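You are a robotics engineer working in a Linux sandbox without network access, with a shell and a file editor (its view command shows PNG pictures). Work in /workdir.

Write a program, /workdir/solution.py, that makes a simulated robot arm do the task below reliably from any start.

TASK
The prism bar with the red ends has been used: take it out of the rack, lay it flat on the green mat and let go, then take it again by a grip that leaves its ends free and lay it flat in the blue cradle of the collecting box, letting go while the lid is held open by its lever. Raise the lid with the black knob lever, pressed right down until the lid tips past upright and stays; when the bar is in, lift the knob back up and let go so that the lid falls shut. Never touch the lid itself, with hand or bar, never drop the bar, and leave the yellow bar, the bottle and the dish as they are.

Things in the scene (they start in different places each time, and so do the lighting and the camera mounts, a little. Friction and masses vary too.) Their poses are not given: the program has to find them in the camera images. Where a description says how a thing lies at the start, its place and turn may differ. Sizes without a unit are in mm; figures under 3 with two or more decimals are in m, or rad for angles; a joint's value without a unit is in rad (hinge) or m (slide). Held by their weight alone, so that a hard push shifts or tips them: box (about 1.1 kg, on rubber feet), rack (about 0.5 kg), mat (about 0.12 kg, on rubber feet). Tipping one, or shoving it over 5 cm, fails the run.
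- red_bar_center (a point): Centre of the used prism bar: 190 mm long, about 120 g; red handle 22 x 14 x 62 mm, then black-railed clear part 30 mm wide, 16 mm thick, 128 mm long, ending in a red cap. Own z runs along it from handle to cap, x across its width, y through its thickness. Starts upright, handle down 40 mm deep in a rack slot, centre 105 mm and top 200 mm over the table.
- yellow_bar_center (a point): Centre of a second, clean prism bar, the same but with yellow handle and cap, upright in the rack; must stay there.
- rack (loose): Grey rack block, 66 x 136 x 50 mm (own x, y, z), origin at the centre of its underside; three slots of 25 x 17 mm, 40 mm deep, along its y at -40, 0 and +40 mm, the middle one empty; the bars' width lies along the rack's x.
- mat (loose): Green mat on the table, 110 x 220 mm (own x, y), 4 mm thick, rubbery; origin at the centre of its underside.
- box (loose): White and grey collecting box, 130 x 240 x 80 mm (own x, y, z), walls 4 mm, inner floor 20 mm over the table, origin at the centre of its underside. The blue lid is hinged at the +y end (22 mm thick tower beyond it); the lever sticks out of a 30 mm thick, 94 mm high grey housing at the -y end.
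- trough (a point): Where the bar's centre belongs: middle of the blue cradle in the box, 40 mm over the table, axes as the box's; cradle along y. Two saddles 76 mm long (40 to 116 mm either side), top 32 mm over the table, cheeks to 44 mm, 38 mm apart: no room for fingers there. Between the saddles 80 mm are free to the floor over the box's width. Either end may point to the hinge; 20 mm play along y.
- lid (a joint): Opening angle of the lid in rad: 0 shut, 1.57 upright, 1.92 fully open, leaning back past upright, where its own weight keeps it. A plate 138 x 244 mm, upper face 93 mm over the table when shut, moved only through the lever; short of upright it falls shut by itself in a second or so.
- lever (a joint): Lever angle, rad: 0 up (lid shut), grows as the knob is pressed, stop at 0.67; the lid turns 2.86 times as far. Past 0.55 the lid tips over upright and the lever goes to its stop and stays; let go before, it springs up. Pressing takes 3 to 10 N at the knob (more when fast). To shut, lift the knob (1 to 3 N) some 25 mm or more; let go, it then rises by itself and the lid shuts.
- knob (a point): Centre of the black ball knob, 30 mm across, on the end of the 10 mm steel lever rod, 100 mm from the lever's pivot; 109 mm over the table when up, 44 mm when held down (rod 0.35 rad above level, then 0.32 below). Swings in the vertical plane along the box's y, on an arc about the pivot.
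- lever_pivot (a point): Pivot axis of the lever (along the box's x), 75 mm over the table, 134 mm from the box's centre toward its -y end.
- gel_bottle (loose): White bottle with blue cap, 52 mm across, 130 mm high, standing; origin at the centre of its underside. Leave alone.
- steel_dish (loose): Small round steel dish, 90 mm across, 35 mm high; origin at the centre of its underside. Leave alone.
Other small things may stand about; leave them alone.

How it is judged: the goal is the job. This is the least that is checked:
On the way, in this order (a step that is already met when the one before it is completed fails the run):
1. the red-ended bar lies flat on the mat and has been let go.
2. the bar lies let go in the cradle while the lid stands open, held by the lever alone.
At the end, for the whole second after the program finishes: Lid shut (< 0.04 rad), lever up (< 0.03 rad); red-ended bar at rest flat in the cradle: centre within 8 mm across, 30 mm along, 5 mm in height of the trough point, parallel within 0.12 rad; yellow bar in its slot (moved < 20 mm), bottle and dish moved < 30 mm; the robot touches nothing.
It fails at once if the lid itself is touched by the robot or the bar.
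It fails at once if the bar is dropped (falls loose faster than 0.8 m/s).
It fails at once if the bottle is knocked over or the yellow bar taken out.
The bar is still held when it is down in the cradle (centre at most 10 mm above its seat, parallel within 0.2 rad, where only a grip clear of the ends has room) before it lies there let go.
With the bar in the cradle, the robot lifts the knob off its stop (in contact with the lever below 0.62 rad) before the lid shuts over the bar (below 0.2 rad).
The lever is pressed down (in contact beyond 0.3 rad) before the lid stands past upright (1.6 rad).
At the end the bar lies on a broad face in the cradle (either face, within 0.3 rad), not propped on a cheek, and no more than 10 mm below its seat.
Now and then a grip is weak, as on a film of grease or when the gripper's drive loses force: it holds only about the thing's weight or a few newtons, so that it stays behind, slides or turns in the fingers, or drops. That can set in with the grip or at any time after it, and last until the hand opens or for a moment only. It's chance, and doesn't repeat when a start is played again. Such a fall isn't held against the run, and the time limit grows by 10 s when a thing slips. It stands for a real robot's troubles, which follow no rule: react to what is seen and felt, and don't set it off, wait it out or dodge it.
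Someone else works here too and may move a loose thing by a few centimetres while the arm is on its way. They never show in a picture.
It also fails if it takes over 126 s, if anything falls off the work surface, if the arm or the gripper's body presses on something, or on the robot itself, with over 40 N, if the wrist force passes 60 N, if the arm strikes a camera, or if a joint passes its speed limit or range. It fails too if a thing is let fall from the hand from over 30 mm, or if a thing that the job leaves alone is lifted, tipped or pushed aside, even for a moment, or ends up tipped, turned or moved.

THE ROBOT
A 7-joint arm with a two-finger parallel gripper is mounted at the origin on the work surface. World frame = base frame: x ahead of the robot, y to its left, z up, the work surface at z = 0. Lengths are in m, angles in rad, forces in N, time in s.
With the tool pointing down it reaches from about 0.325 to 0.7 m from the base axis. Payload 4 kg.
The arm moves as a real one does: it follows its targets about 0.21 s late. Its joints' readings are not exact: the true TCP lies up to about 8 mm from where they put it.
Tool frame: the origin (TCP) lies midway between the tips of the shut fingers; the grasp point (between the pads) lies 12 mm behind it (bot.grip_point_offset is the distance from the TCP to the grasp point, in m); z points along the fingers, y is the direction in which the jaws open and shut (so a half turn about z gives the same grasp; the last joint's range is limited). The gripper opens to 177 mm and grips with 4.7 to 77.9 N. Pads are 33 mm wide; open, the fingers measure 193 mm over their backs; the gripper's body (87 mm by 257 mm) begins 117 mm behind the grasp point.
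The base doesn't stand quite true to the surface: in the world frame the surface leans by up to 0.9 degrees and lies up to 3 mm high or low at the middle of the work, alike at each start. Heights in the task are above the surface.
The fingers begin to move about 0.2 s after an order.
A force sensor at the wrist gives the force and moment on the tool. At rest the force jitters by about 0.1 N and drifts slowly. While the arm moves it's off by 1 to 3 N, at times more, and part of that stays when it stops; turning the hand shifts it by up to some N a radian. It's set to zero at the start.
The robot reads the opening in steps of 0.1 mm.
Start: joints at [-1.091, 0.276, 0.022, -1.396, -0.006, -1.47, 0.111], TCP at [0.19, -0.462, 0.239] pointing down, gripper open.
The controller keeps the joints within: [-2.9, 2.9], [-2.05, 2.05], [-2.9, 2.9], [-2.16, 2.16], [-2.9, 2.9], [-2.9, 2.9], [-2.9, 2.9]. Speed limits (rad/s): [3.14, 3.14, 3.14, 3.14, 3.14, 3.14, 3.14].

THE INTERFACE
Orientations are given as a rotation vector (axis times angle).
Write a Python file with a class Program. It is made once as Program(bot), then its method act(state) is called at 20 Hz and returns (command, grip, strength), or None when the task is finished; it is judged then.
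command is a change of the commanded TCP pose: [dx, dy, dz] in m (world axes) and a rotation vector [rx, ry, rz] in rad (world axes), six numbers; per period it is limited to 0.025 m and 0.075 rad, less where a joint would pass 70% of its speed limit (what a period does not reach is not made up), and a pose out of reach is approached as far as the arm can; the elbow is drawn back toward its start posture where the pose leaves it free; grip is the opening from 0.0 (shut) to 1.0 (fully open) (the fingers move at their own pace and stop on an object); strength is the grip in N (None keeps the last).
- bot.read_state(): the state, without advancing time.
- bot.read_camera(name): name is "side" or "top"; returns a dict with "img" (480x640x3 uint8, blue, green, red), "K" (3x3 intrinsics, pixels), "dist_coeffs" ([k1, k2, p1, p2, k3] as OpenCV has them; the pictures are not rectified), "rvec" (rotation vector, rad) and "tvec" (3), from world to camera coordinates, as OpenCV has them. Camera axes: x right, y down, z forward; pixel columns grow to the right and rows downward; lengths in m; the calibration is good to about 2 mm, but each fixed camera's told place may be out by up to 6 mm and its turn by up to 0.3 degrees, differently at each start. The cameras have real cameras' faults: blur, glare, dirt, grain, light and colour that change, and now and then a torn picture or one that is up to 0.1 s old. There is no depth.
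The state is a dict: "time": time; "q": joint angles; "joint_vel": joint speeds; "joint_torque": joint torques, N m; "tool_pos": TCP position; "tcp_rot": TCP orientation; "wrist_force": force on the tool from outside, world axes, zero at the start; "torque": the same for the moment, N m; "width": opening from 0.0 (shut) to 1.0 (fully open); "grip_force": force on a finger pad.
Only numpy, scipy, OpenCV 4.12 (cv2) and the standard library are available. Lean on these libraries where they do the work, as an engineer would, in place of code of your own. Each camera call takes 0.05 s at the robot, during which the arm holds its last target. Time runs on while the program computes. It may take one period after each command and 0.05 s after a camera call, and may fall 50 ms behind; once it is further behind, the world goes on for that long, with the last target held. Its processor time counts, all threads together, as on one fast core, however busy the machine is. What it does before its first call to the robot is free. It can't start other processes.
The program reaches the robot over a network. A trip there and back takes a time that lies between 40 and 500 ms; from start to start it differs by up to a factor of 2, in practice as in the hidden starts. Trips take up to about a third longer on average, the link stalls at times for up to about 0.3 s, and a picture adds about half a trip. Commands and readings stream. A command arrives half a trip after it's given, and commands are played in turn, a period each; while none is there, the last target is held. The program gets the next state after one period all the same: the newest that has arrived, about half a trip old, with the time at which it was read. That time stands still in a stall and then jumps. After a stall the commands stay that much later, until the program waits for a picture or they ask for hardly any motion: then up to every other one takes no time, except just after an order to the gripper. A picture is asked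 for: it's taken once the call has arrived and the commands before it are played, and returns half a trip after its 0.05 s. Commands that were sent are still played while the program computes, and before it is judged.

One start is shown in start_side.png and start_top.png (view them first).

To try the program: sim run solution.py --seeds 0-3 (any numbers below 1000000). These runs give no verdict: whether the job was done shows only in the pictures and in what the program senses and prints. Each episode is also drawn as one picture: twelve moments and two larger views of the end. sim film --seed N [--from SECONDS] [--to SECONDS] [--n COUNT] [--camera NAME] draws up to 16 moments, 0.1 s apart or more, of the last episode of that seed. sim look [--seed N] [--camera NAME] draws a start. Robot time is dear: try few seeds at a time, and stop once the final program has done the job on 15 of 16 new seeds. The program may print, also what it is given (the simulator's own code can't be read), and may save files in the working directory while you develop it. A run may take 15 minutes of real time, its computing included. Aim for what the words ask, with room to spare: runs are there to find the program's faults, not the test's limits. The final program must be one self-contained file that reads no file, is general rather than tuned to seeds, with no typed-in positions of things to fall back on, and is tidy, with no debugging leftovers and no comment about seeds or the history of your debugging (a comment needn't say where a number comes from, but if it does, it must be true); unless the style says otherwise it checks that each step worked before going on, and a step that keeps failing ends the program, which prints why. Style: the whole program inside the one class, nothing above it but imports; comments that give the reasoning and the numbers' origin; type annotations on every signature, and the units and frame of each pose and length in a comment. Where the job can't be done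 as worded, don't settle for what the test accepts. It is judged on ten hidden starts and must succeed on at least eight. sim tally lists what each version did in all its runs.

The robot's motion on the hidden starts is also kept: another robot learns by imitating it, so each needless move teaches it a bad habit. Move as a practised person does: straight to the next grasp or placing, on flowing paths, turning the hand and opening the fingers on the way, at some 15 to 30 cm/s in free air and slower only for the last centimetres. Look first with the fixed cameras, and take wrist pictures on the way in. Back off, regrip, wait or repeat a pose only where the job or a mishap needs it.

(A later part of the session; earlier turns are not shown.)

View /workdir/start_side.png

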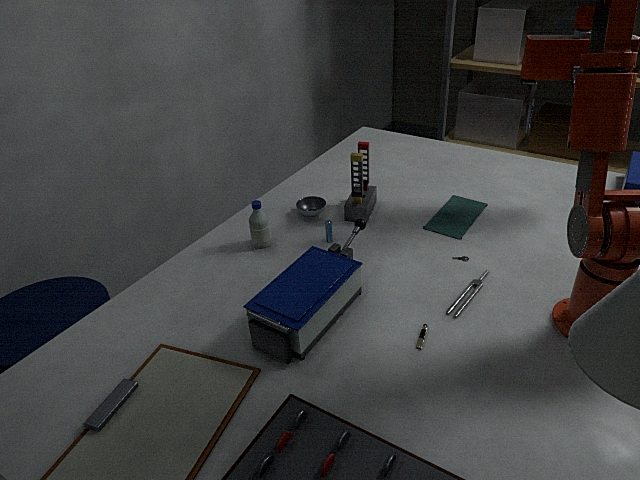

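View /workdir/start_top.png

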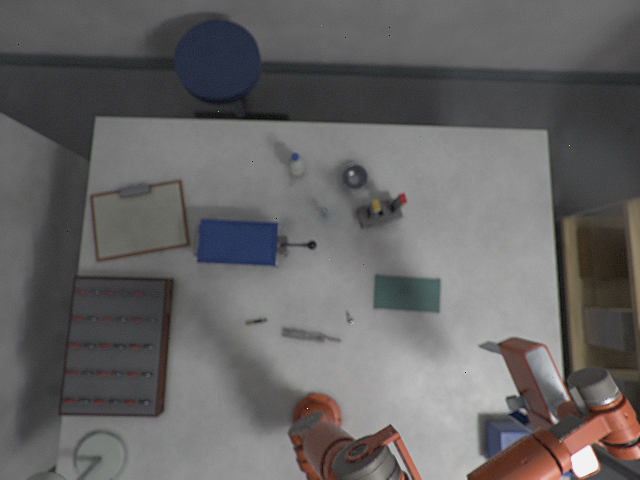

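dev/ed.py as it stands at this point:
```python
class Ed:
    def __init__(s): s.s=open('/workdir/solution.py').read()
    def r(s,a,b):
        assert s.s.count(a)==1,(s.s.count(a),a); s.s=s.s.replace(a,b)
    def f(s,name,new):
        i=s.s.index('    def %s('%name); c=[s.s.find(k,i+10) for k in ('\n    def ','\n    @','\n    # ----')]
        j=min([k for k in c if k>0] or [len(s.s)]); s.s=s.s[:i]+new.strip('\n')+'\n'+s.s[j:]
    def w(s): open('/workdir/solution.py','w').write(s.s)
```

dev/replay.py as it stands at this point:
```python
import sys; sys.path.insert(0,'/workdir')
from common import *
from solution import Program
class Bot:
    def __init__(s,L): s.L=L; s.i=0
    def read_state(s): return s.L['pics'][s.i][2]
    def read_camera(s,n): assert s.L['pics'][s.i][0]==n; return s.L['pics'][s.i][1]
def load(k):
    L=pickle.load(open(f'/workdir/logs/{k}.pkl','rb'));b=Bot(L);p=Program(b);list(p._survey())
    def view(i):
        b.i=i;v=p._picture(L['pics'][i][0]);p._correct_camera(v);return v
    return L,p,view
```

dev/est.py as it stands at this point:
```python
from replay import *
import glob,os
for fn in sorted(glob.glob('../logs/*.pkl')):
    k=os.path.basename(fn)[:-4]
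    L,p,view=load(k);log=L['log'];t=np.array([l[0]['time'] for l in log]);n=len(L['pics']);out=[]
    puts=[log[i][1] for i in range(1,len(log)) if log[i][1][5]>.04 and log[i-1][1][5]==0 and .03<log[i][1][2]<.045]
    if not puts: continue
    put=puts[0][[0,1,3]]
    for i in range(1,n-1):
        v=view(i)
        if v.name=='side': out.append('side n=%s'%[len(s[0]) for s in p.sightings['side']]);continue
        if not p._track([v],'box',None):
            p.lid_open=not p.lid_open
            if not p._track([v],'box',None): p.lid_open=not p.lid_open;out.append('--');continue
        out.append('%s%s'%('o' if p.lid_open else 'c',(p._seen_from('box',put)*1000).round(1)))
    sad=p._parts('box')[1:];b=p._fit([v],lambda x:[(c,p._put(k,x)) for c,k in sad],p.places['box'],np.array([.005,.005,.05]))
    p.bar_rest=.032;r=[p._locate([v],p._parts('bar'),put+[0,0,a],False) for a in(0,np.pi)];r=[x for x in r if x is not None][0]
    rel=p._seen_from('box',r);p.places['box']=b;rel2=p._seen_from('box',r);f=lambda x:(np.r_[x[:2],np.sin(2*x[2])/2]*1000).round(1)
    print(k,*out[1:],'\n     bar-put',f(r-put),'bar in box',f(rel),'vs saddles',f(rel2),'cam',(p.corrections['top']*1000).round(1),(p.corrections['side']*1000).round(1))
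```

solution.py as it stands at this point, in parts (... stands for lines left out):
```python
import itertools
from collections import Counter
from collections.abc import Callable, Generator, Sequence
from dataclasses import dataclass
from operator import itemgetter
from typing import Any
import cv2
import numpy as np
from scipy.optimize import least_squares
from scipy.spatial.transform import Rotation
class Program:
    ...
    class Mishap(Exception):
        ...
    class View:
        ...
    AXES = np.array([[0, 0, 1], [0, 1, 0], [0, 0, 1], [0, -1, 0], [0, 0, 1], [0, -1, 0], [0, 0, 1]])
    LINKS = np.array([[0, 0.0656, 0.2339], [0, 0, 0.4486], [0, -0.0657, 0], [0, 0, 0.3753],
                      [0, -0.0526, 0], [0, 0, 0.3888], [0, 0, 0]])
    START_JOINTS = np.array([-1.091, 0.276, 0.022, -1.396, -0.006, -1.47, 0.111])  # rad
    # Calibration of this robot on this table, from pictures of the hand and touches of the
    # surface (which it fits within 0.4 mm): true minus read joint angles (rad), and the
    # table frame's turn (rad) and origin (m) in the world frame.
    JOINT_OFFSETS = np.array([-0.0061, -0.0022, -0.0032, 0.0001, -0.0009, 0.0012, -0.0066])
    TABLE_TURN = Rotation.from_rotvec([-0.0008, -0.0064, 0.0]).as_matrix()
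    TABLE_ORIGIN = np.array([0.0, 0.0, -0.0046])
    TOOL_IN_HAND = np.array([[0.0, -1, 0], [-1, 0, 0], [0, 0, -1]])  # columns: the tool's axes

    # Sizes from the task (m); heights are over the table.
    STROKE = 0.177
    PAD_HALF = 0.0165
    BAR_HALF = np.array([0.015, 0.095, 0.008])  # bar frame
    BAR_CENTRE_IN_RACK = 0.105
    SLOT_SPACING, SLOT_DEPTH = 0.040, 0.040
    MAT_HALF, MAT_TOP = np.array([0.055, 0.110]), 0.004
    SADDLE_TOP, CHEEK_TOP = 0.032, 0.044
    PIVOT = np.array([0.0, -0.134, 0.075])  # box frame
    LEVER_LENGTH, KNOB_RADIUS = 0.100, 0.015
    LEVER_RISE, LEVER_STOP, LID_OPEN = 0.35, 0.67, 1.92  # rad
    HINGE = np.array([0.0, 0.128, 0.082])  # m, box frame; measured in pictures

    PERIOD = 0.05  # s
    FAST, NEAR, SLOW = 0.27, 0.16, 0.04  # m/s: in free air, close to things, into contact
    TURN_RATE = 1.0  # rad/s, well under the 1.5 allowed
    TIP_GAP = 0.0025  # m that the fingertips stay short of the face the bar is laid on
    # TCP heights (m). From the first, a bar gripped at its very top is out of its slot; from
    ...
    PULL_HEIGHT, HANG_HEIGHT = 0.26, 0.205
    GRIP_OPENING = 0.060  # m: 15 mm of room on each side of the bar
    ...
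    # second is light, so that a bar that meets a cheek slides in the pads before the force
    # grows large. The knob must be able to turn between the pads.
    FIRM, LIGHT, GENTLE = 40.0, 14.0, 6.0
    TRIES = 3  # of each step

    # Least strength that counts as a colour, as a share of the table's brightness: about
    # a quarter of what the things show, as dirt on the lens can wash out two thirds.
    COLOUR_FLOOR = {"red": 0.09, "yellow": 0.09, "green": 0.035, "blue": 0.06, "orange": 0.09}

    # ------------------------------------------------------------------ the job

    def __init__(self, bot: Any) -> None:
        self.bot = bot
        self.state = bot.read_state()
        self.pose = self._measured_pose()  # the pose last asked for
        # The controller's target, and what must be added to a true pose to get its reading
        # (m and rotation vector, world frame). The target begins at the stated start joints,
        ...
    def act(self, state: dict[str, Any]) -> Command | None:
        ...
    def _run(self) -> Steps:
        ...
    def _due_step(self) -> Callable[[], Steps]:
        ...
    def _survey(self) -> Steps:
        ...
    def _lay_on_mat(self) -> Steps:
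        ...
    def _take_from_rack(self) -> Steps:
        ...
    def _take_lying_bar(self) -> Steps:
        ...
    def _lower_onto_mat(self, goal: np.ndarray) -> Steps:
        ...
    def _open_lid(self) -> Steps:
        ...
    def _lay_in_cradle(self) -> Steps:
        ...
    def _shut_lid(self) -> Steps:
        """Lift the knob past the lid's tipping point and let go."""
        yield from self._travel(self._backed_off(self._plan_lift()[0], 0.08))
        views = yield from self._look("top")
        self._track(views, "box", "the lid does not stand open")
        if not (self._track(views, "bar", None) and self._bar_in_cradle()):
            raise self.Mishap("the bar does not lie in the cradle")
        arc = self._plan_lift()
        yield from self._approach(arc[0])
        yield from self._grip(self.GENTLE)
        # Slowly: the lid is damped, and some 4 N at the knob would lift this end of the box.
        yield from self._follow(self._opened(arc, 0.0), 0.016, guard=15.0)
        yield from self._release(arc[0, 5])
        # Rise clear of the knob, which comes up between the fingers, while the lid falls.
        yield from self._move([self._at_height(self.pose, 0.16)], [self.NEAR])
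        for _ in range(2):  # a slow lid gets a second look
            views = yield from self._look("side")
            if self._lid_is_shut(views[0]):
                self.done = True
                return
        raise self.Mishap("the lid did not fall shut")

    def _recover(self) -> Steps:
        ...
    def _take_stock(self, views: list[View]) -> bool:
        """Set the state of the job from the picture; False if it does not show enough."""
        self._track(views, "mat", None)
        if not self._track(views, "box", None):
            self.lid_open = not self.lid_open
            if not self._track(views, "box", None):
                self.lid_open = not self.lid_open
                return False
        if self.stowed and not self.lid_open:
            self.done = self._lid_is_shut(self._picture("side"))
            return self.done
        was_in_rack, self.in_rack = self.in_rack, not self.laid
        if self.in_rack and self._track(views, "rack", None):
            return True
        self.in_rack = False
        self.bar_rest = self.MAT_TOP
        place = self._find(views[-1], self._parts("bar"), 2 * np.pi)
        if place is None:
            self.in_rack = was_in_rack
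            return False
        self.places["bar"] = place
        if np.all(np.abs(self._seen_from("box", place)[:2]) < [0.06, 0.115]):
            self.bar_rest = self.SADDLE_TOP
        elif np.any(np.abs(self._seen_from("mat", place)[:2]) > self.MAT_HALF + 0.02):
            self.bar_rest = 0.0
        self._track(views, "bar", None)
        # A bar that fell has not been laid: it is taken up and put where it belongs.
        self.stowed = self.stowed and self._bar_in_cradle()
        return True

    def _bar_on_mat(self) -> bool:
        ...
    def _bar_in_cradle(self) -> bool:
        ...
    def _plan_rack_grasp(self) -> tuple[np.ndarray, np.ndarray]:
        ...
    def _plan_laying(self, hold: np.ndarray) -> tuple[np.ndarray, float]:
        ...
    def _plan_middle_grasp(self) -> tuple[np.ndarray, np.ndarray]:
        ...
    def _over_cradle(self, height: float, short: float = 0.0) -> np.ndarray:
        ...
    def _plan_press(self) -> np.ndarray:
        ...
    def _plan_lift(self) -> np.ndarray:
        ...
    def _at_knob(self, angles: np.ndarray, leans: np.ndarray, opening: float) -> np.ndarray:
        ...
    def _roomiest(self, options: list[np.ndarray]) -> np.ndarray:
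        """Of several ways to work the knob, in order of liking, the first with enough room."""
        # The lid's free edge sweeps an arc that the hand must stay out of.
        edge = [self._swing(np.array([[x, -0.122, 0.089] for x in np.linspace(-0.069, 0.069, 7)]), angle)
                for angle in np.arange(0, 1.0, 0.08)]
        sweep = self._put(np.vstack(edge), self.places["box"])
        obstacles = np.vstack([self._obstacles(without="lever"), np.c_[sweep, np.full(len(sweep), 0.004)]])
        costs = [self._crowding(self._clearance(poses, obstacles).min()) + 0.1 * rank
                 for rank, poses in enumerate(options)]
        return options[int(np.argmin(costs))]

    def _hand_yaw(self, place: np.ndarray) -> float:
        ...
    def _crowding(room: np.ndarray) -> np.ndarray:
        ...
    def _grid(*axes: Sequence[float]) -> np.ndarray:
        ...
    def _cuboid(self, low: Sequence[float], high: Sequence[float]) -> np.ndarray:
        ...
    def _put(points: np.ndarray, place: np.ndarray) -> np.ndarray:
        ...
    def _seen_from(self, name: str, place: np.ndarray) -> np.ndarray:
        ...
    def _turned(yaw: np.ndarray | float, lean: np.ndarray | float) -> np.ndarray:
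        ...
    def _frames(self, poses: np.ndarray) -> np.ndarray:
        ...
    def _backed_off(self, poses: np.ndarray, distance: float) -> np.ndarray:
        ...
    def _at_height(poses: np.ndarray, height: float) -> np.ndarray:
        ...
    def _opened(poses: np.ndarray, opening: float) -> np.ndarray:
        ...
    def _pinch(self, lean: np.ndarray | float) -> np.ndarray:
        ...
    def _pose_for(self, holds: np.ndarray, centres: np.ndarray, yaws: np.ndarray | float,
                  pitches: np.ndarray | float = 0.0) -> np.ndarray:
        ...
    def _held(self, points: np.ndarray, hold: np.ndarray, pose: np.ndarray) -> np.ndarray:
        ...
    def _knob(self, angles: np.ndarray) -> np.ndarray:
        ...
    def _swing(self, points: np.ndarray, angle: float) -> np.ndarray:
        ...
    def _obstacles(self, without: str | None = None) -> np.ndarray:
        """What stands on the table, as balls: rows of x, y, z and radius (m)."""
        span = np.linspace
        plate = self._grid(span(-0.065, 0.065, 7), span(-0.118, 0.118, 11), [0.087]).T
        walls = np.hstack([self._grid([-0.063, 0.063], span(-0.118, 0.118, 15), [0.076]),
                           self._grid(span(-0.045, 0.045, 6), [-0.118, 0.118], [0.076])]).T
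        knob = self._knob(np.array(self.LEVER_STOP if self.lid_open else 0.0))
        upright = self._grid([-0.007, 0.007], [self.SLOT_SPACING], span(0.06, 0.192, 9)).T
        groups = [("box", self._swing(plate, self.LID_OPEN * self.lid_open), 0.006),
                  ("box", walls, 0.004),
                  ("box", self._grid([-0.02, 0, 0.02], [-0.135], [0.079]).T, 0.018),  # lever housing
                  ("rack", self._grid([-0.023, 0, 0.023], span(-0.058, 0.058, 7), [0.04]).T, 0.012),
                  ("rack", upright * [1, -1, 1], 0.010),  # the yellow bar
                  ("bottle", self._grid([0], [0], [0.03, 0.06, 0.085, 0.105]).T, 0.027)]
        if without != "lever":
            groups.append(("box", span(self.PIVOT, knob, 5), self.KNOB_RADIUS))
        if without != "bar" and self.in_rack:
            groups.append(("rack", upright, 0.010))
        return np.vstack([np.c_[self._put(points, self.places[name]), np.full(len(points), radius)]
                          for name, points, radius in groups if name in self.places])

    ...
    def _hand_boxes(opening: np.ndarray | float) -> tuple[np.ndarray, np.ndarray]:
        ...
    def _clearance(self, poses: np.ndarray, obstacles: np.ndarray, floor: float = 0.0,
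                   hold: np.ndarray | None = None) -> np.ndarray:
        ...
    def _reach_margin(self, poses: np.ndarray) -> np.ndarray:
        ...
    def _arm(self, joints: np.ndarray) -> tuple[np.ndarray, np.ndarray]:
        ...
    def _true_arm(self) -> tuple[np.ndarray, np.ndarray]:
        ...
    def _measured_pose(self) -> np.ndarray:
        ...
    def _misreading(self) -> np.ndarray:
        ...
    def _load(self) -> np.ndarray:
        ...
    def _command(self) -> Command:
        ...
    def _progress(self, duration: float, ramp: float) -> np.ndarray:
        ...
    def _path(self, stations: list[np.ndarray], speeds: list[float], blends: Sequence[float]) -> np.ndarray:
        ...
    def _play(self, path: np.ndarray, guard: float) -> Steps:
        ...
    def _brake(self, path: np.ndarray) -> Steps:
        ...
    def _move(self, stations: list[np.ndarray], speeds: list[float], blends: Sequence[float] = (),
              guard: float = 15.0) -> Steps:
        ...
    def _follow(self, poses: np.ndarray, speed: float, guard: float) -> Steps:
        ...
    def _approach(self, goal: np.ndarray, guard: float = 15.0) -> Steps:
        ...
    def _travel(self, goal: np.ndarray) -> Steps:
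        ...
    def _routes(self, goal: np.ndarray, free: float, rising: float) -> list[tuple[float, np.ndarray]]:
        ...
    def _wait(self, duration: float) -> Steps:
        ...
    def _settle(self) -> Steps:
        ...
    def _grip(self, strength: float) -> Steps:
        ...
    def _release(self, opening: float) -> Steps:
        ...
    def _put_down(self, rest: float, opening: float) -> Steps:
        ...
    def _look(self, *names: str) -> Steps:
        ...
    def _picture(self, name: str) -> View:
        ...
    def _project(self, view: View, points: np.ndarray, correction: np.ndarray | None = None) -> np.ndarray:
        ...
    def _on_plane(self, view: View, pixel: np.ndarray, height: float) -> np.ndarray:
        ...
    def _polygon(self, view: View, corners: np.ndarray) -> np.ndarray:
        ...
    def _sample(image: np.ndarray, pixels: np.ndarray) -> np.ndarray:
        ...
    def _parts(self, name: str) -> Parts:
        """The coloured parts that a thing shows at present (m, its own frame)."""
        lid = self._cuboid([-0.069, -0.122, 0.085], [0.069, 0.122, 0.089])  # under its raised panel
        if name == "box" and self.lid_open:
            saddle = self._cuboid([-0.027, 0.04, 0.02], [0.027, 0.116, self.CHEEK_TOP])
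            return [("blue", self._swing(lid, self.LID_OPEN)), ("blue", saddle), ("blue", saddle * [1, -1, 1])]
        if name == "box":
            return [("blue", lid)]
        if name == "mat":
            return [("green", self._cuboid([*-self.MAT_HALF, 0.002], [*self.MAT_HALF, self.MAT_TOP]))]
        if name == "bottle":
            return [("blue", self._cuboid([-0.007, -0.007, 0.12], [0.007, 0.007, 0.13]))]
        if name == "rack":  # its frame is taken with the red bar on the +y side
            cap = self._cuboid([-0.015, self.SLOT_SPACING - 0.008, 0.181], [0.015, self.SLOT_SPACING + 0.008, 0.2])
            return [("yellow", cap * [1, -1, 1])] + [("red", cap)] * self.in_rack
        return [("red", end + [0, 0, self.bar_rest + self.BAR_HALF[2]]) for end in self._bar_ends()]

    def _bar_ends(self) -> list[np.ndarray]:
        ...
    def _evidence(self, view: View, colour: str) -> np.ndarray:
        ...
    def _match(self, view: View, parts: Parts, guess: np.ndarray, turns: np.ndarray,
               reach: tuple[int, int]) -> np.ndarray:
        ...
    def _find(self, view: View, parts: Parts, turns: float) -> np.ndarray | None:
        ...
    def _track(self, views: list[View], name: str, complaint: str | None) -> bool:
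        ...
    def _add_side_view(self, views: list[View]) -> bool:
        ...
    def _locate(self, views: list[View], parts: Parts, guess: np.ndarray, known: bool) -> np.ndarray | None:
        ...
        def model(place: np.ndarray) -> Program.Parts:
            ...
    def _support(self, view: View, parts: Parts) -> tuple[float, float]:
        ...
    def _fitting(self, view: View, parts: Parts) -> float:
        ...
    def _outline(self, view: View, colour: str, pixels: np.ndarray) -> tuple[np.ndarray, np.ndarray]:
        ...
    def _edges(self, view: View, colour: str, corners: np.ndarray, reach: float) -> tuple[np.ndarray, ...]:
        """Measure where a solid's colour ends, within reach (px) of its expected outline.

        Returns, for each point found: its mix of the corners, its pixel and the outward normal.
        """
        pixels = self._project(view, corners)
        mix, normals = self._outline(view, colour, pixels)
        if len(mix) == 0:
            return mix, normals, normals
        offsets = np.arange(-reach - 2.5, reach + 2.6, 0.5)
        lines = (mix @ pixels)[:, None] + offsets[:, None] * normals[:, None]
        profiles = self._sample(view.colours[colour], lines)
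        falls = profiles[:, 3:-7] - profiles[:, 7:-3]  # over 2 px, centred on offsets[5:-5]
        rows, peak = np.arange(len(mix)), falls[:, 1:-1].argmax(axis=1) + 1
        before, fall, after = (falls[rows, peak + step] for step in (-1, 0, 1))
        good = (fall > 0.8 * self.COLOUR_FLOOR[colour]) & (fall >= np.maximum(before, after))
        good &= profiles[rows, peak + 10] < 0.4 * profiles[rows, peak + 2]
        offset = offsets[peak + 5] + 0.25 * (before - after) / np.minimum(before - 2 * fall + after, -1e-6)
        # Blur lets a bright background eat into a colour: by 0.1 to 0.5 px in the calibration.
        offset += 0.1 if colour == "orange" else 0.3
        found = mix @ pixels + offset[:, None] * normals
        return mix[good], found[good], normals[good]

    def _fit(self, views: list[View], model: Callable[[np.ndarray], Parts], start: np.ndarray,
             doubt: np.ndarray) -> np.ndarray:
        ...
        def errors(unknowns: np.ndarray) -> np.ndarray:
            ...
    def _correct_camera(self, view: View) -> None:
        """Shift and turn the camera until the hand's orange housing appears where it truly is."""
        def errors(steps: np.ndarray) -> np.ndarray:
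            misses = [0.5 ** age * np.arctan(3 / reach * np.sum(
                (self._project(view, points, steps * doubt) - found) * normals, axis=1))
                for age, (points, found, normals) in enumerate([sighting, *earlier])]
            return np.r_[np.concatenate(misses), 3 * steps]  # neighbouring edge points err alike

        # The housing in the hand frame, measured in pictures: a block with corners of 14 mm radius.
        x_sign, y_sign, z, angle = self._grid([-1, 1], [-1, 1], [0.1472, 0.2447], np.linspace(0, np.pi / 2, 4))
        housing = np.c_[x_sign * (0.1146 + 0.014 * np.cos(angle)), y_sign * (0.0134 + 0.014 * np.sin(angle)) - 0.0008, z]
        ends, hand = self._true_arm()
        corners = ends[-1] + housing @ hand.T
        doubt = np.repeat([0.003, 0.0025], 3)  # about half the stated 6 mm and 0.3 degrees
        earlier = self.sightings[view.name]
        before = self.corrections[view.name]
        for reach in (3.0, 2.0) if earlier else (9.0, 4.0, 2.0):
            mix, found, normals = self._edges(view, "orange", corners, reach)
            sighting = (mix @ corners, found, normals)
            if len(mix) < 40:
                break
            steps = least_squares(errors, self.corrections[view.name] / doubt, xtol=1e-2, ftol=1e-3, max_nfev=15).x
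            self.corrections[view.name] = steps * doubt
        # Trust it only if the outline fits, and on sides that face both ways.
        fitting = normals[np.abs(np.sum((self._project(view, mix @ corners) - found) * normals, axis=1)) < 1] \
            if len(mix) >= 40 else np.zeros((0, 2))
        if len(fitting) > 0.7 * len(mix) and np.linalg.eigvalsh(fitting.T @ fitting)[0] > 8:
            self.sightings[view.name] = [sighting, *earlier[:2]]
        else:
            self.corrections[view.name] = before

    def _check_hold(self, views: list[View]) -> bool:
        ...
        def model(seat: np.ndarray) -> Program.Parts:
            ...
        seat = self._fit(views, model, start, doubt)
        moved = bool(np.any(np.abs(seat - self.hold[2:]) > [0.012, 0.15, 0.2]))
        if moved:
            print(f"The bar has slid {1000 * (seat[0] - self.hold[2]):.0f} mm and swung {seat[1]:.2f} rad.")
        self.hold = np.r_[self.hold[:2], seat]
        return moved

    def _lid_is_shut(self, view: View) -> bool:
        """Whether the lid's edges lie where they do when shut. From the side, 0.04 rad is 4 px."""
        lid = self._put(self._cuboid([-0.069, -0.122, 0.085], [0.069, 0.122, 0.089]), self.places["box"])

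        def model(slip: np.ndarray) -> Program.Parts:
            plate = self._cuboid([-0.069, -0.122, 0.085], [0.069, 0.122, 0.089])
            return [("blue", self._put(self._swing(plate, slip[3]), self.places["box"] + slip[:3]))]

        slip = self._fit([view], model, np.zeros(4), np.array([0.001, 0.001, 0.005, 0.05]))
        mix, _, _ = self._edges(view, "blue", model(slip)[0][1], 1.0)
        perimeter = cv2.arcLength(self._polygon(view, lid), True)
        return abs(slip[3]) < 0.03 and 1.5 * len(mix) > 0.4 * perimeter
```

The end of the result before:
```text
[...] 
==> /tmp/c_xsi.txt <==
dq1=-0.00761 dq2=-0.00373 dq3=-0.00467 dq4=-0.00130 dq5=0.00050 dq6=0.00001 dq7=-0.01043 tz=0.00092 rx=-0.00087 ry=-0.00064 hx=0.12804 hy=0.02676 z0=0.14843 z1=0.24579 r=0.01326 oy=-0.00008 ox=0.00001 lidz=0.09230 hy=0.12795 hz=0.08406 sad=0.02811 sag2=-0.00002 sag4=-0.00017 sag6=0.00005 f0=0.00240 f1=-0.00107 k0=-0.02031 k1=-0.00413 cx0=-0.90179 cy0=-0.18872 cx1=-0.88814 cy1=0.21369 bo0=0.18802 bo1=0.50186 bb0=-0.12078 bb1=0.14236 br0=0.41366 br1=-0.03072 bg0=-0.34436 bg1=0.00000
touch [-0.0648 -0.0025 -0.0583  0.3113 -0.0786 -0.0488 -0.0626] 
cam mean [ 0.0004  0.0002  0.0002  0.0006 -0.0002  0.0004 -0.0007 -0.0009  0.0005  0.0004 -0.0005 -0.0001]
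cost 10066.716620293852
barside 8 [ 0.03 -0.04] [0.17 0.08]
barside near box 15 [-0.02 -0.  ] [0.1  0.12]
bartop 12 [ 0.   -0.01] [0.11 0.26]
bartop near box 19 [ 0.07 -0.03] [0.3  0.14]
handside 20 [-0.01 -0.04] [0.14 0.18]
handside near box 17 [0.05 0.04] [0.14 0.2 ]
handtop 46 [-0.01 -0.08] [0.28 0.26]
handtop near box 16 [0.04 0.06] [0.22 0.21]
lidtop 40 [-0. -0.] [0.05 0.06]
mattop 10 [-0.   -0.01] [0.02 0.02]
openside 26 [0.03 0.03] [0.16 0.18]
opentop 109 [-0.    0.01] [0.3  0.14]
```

```bash
cd /workdir/dev; python3 - <<'EOF'
from ed import Ed
e=Ed()
e.r("[-0.0061, -0.0022, -0.0032, 0.0001, -0.0009, 0.0012, -0.0066]","[-0.00657, -0.00338, -0.00526, -0.0010, 0.0006, 0.00105, -0.0110]")
e.r("[-0.0008, -0.0064, 0.0]","[-0.0015, -0.0070, 0.0]")
e.r("[0.0, 0.0, -0.0046]","[0.0, 0.0, -0.0047]")
e.r("[0.0, 0.128, 0.082]","[0.0, 0.127, 0.0845]")
e.r("[0.1472, 0.2447]","[0.148, 0.2451]")
e.r("x_sign * (0.1146 + 0.014 * np.cos(angle)), y_sign * (0.0134 + 0.014 * np.sin(angle)) - 0.0008, z","x_sign * (0.1143 + 0.014 * np.cos(angle)), y_sign * (0.0129 + 0.014 * np.sin(angle)) - 0.0009, z")
e.r('''        lid = self._cuboid([-0.069, -0.122, 0.085], [0.069, 0.122, 0.089])  # under its raised panel
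''','''        lid = self._cuboid(*self.LID)
''')
e.r("[-0.027, 0.04, 0.02], [0.027,","[-0.028, 0.04, 0.02], [0.028,")
e.r('''    PIVOT = ''','''    LID = ([-0.069, -0.122, 0.089], [0.069, 0.122, 0.093])  # opposite corners when shut, box frame
    PIVOT = ''')
e.r('''        # Blur lets a bright background eat into a colour: by 0.1 to 0.5 px in the calibration.
        offset += 0.1 if colour == "orange" else 0.3
''','''        offset += self.EDGE_LOSS.get(colour, 0.0)
''')
e.r('''"orange": 0.09}
''','''"orange": 0.09}
    # How far (px) blur lets the bright table eat into the dark colours, measured in pictures.
    EDGE_LOSS = {"blue": 0.45, "green": 0.6}
''')
e.f('_lid_is_shut','''
    def _lid_is_shut(self, view: View) -> bool:
        """Whether the lid's edges lie where they do when shut. From the side, 0.04 rad is 4 px."""
        def model(change: np.ndarray) -> Program.Parts:
            """The lid with the box's place changed by change[:3], opened by change[3] (rad)."""
            lid = self._swing(self._cuboid(*self.LID), change[3])
            return [("blue", self._put(lid, self.places["box"] + change[:3]))]

        change = self._fit([view], model, np.zeros(4), np.array([0.003, 0.003, 0.01, 0.03]))
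        return abs(change[3]) < 0.03 and self._fitting(view, model(change)) > 0.4
''')
e.r("[0.087]).T","[0.089]).T")
e.r("[[x, -0.122, 0.089] for","[[x, -0.122, 0.093] for")
e.w()
EOF
export OPENBLAS_NUM_THREADS=1; python3 - <<'E'
s=open('est.py').read()
s=s.replace("""    puts=[log[i][1] for i in range(1,len(log)) if log[i][1][5]>.04 and log[i-1][1][5]==0 and .03<log[i][1][2]<.045]
    if not puts: continue
    put=puts[0][[0,1,3]]
""","""    gr=[l[0]['grip_force']>10 for l in log];puts=[log[i-2][0] for i in range(2,len(log)) if gr[i-1] and not gr[i] and .025<log[i][0]['tool_pos'][2]<.04]
    if not puts: puts=[l[0] for l in log if l[0]['wrist_force'][2]>10 and l[0]['tool_pos'][1]>.05]
    if not puts: continue
    p.state=puts[0];put=p._measured_pose()[[0,1,3]]
""").replace("if v.name=='side': out.append('side n=%s'%[len(s[0]) for s in p.sightings['side']]);continue","if v.name=='side': continue\n        vt=v").replace("    sad=","    v=vt;sad=").replace("r=[x for x in r if x is not None][0]","r=([x for x in r if x is not None]+[put])[0]")
s=s.replace("""(p.corrections['side']*1000).round(1))""","""(p.corrections['side']*1000).round(1),p._lid_is_shut(view(n-1)))""")
open('est.py','w').write(s)
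E
python3 est.py
```

```text
10522 c[-2.  -1.5  2.1] c[-0.9 -2.   2.6] o[-1.8 -0.7  3.3] o[-0.6 -1.7  1.9] o[-1.1 -1.6  2.6] 
     bar-put [-0.4  0.3 -0.2] bar in box [-1.5 -1.4  2.4] vs saddles [-1.3 -1.7 -0.7] cam [-1.4 -2.1  0.9  1.2 -0.7  0.5] [ 0.1 -2.4  1.8  2.3  0.1  0.7] True
12045 c[0.3 1.2 1. ] c[ 1.2 -1.4  1.4] o[ 0.3 -1.2  1.6] o[-0.3  1.   0.6] o[0.7 1.3 2.6] 
     bar-put [-1.5 -1.1 -3.8] bar in box [-0.7  0.2 -1.2] vs saddles [-0.7  1.   3.7] cam [ 2.1 -4.2  1.   2.9  1.6  0.6] [ 1.1 -0.6 -1.1 -0.3 -0.2 -0.1] True
12601 c[-0.1  0.8  3.5] c[-0.1  1.9  5.2] o[-1.5 -0.5 -1.1] o[-1.4  0.8  0.3] o[-1.7  0.3 -1.5] 
     bar-put [-0.8 -0.2  7.5] bar in box [-2.5  0.1  6.1] vs saddles [-2.5 -1.3  3.9] cam [-0.8  0.9 -1.7 -0.5 -0.7  0.1] [-1.2 -3.3 -2.5 -0.4 -1.5  2.1] True
16919 c[ 0.9 -1.1  3.7] c[ 0.7 -1.5  3.2] o[-1.9 -2.2  1.6] o[-0.6  0.1  2.4] o[-0.9 -1.4  1.5] 
     bar-put [-1.7  1.5 13. ] bar in box [-2.9 -0.3 14.5] vs saddles [-3.1  0.1 14.8] cam [-1.5  0.  -1.5  0.1 -1.1 -0.1] [ 0.7 -1.6  0.9  0.9  0.3  0.5] True
22089 c[ 1.6  3.3 43.7] c[ 2.7  5.2 44.1] o[ 2.   5.4 44.7] o[ 2.1  4.3 43.6] o[ 1.6  4.3 44. ] o[ 1.4  4.5 44.2] o[ 1.8  4.8 43.6] o[ 0.7  4.3 45.2] o[ 1.1  5.  45.2] o[ 1.3  5.1 45.7] o[ 1.7  4.1 43.1] 
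     bar-put [ -1.6  -0.3 -16.4] bar in box [ 0.2  3.5 26.7] vs saddles [ 0.2  3.1 24.5] cam [ 3.  -1.   0.3  0.7  1.9 -0.3] [-1.8 -3.5 -3.5 -0.8 -2.4  2.9] True
25570 c[ 4.   1.9 12. ] c[4.5 1.2 9.5] o[ 1.8 -0.4  9.2] o[2.6 1.4 8.5] o[0.4 1.1 7.6] o[0.3 0.3 5.8] o[1.6 1.7 5.1] o[0.2 1.3 3.5] o[ 1.1 -0.2  5.4] o[2.6 2.  9.2] 
     bar-put [ 14.4 -59.9 -55.8] bar in box [ 23.1 -56.1 -46.6] vs saddles [ 24.3 -56.6 -48.2] cam [-2.5 -3.7 -1.8  2.3 -1.9  0.3] [ 0.3 -0.7  0.8  0.8  0.5  0.2] False
27958 c[1.1 0.1 2.1] c[ 1.5 -2.4  2. ] o[-0.1 -3.  -0.3] o[-0.7 -0.8 -1.4] o[-0.4 -2.6 -2.4] 
     bar-put [-1.5 -1.6 40.2] bar in box [-1.6 -4.4 37.8] vs saddles [-1.7 -8.2 40.8] cam [-2.6 -0.8 -1.5  0.6 -1.8 -0. ] [-1.  -3.3 -1.   0.3 -1.3  2.1] True
47799 c[-1.9  1.8 -4.6] c[-1.5  0.1 -5.4] o[-2.2  0.6 -3.4] o[-2.2 -0.1 -2.9] o[-2.  -0.4 -1.3] 
     bar-put [-0.9 -0.3  5.7] bar in box [-2.8 -0.8  4.4] vs saddles [-2.8 -1.6  3.9] cam [ 0.8 -0.9  0.2  0.7  0.5 -0.2] [-1.5 -3.5  0.4  1.2 -0.4  2.5] True
4950 c[-0.9 -1.3  1.7] c[-0.4 -0.5  2.8] o[-1.1  0.1  0.7] o[-0.7  0.   0.9] o[ 0.  -0.6  1. ] 
     bar-put [-1.4 -0.8  0.3] bar in box [-1.2 -1.6  1.3] vs saddles [-1.2  0.6  0.8] cam [-2.8 -3.4 -1.   2.3 -1.8  0.4] [-3.1 -1.7 -0.8  0.3 -1.5  2.7] True
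7767 c[-1.9  1.   1.7] c[-2.2  0.6  1.7] o[-3.1  2.   1.7] o[-0.9 -0.5  0.4] o[-1.4 -0.6  1.2] 
     bar-put [ 0.2  1.5 -1.7] bar in box [-1.5  0.9 -0.5] vs saddles [-1.3  0.5 -3.6] cam [ 0.8 -1.3  1.   0.7  0.6 -0.6] [ 1.5 -2.1  2.1  1.5  0.4  0.3] True
```

```bash
cd /workdir/dev; export OPENBLAS_NUM_THREADS=1; python3 - <<'E'
from replay import *
L,p,view=load(25570);log=L['log'];T=[]
for l in log:
    s=l[0]
    if 29<s['time']<30.3: print(round(s['time'],2),s['tool_pos'],s['wrist_force'].round(1),s['torque'].round(2))
for i in range(1,8):
    v=view(i);print(i,v.name,L['pics'][i][2]['time'],p.corrections[v.name]*1000)
    if i>=4: p.lid_open=True
    if i<3: continue
    if v.name=='top': p._track([v],'box',None);pl=p.places['box']
    else: pl=p._fit([v],lambda x:[(c,p._put(k,x)) for c,k in p._parts('box')[:1]],p.places['box'],np.array([.004,.002,.006]))
    print('   ',pl,p._fitting(v,[(c,p._put(k,pl)) for c,k in p._parts('box')]))
    if i in(3,4,6,7):
        c=L['pics'][i][1];x0,y0=(150,140) if v.name=='top' else (190,120);S=4.5
        im=cv2.resize(c['img'][y0:y0+160,x0:x0+210],None,fx=S,fy=S,interpolation=cv2.INTER_CUBIC);f=lambda u:np.round((u-[x0,y0]+.5)*S-.5).astype(np.int32)
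        for col,k in p._parts('box'):
            k=p._put(k,pl);cv2.polylines(im,[cv2.convexHull(f(p._project(v,k)))],True,(0,255,0),1)
            for u in f(p._edges(v,col,k,2.)[1]): cv2.circle(im,tuple(u),2,(0,255,255),-1)
        a,b,_=p.sightings[v.name][0]
        for u,w in zip(f(p._project(v,a)),f(b)): cv2.circle(im,tuple(w),2,(255,255,0),-1);cv2.circle(im,tuple(u),1,(0,0,0),-1)
        T.append(im)
cv2.imwrite('../m.png',np.vstack([np.hstack(T[:2]),np.hstack(T[2:])]))
E
```

View /workdir/m.png

```text
29.02 [0.6327 0.1823 0.0968] [0.4 2.3 0.1] [ 0.15  0.07 -0.02]
29.09 [0.6349 0.1836 0.0896] [1.1 0.5 0. ] [ 0.03 -0.04 -0.02]
29.14 [0.6345 0.1833 0.0826] [ 0.9  1.  -0.9] [ 0.02  0.03 -0.02]
29.19 [0.6341 0.1829 0.0754] [ 1.   1.4 -0.9] [ 0.01  0.03 -0.02]
29.21 [0.634  0.1828 0.073 ] [ 0.3  0.7 -1.2] [ 0.    0.04 -0.02]
29.25 [0.6338 0.1824 0.0676] [ 0.9  1.2 -1.6] [ 0.01  0.03 -0.02]
29.34 [0.6335 0.1815 0.0577] [ 1.2  0.4 -2.2] [ 0.01  0.03 -0.03]
29.39 [0.6333 0.1813 0.0537] [ 0.9  0.8 -1.7] [ 0.01  0.03 -0.02]
29.43 [0.6333 0.181  0.0511] [ 0.5  0.8 -1.8] [-0.01  0.04 -0.02]
29.49 [0.6333 0.1806 0.0482] [ 0.6  0.8 -1.1] [ 0.01  0.03 -0.02]
29.54 [0.6333 0.1802 0.0461] [ 0.7  0.5 -1.3] [ 0.01  0.03 -0.02]
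29.59 [0.6333 0.1798 0.0444] [ 0.6  0.3 -1. ] [-0.08  0.   -0.02]
29.62 [0.6332 0.1798 0.0436] [0.6 0.8 3.1] [-0.19 -0.02 -0.01]
29.68 [0.6329 0.1799 0.0431] [0.6 0.5 4.4] [-0.28 -0.07 -0.02]
29.74 [0.6329 0.1803 0.0413] [0.9 1.  4.8] [-0.33 -0.09 -0.01]
29.79 [0.6327 0.1806 0.0397] [0.3 0.7 4.6] [-0.37 -0.1  -0.01]
29.83 [0.6328 0.1807 0.0391] [-0.4  0.  10.1] [-0.39  0.19 -0.  ]
29.88 [0.6328 0.1807 0.039 ] [-1.7 -0.  15. ] [-0.4   0.55  0.03]
29.93 [0.6328 0.1807 0.0389] [-2.9 -0.3 17.9] [-0.4   0.78  0.02]
29.98 [0.6329 0.1807 0.0388] [-3.7 -0.4 19.7] [-0.4   0.94  0.06]
30.02 [0.6329 0.1807 0.0388] [-4.1 -0.5 20.7] [-0.41  1.04  0.02]
30.08 [0.6329 0.1807 0.0388] [-4.4 -0.6 21.4] [-0.42  1.13  0.03]
30.13 [0.6329 0.1807 0.0388] [-4.5 -0.7 22. ] [-0.42  1.15  0.03]
30.18 [0.6329 0.1807 0.0387] [-4.5 -0.5 22.3] [-0.41  1.16  0.03]
30.23 [0.633  0.1807 0.0387] [-4.3 -0.6 22.7] [-0.38  1.13  0.01]
30.28 [0.633  0.1807 0.0387] [-4.3 -0.4 22.9] [-0.35  1.1   0.01]
1 top 3.775 [-3.2388 -3.0635 -0.7158  1.7075 -2.1855  0.7709]
2 top 9.3917 [-2.363  -3.0021  0.1006  1.7738 -1.8659  0.0524]
3 top 15.5 [-2.6537 -2.8613 -0.5749  1.9825 -1.9454 -0.0508]
    [ 0.6307  0.1733 -0.1044] 0.9914529914529915
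4 top 20.6667 [-2.2104 -2.5697 -0.1608  1.7493 -1.6386  0.2122]
    [ 0.6334  0.1743 -0.1039] 0.8366533864541833
5 side 21.2333 [ 0.3829 -1.0152  0.4701  0.7082  0.2247  0.1533]
    [ 0.6295  0.1695 -0.1066] 0.6637426900584795
6 top 27.1833 [-2.4816 -3.4257 -2.2496  2.1438 -1.8659  0.3626]
    [ 0.6325  0.1726 -0.1031] 0.8482758620689655
7 side 27.7167 [ 1.7917 -1.4747  0.5096  0.6263  0.6139  0.6922]
    [ 0.6309  0.1686 -0.1075] 0.6432748538011696
```

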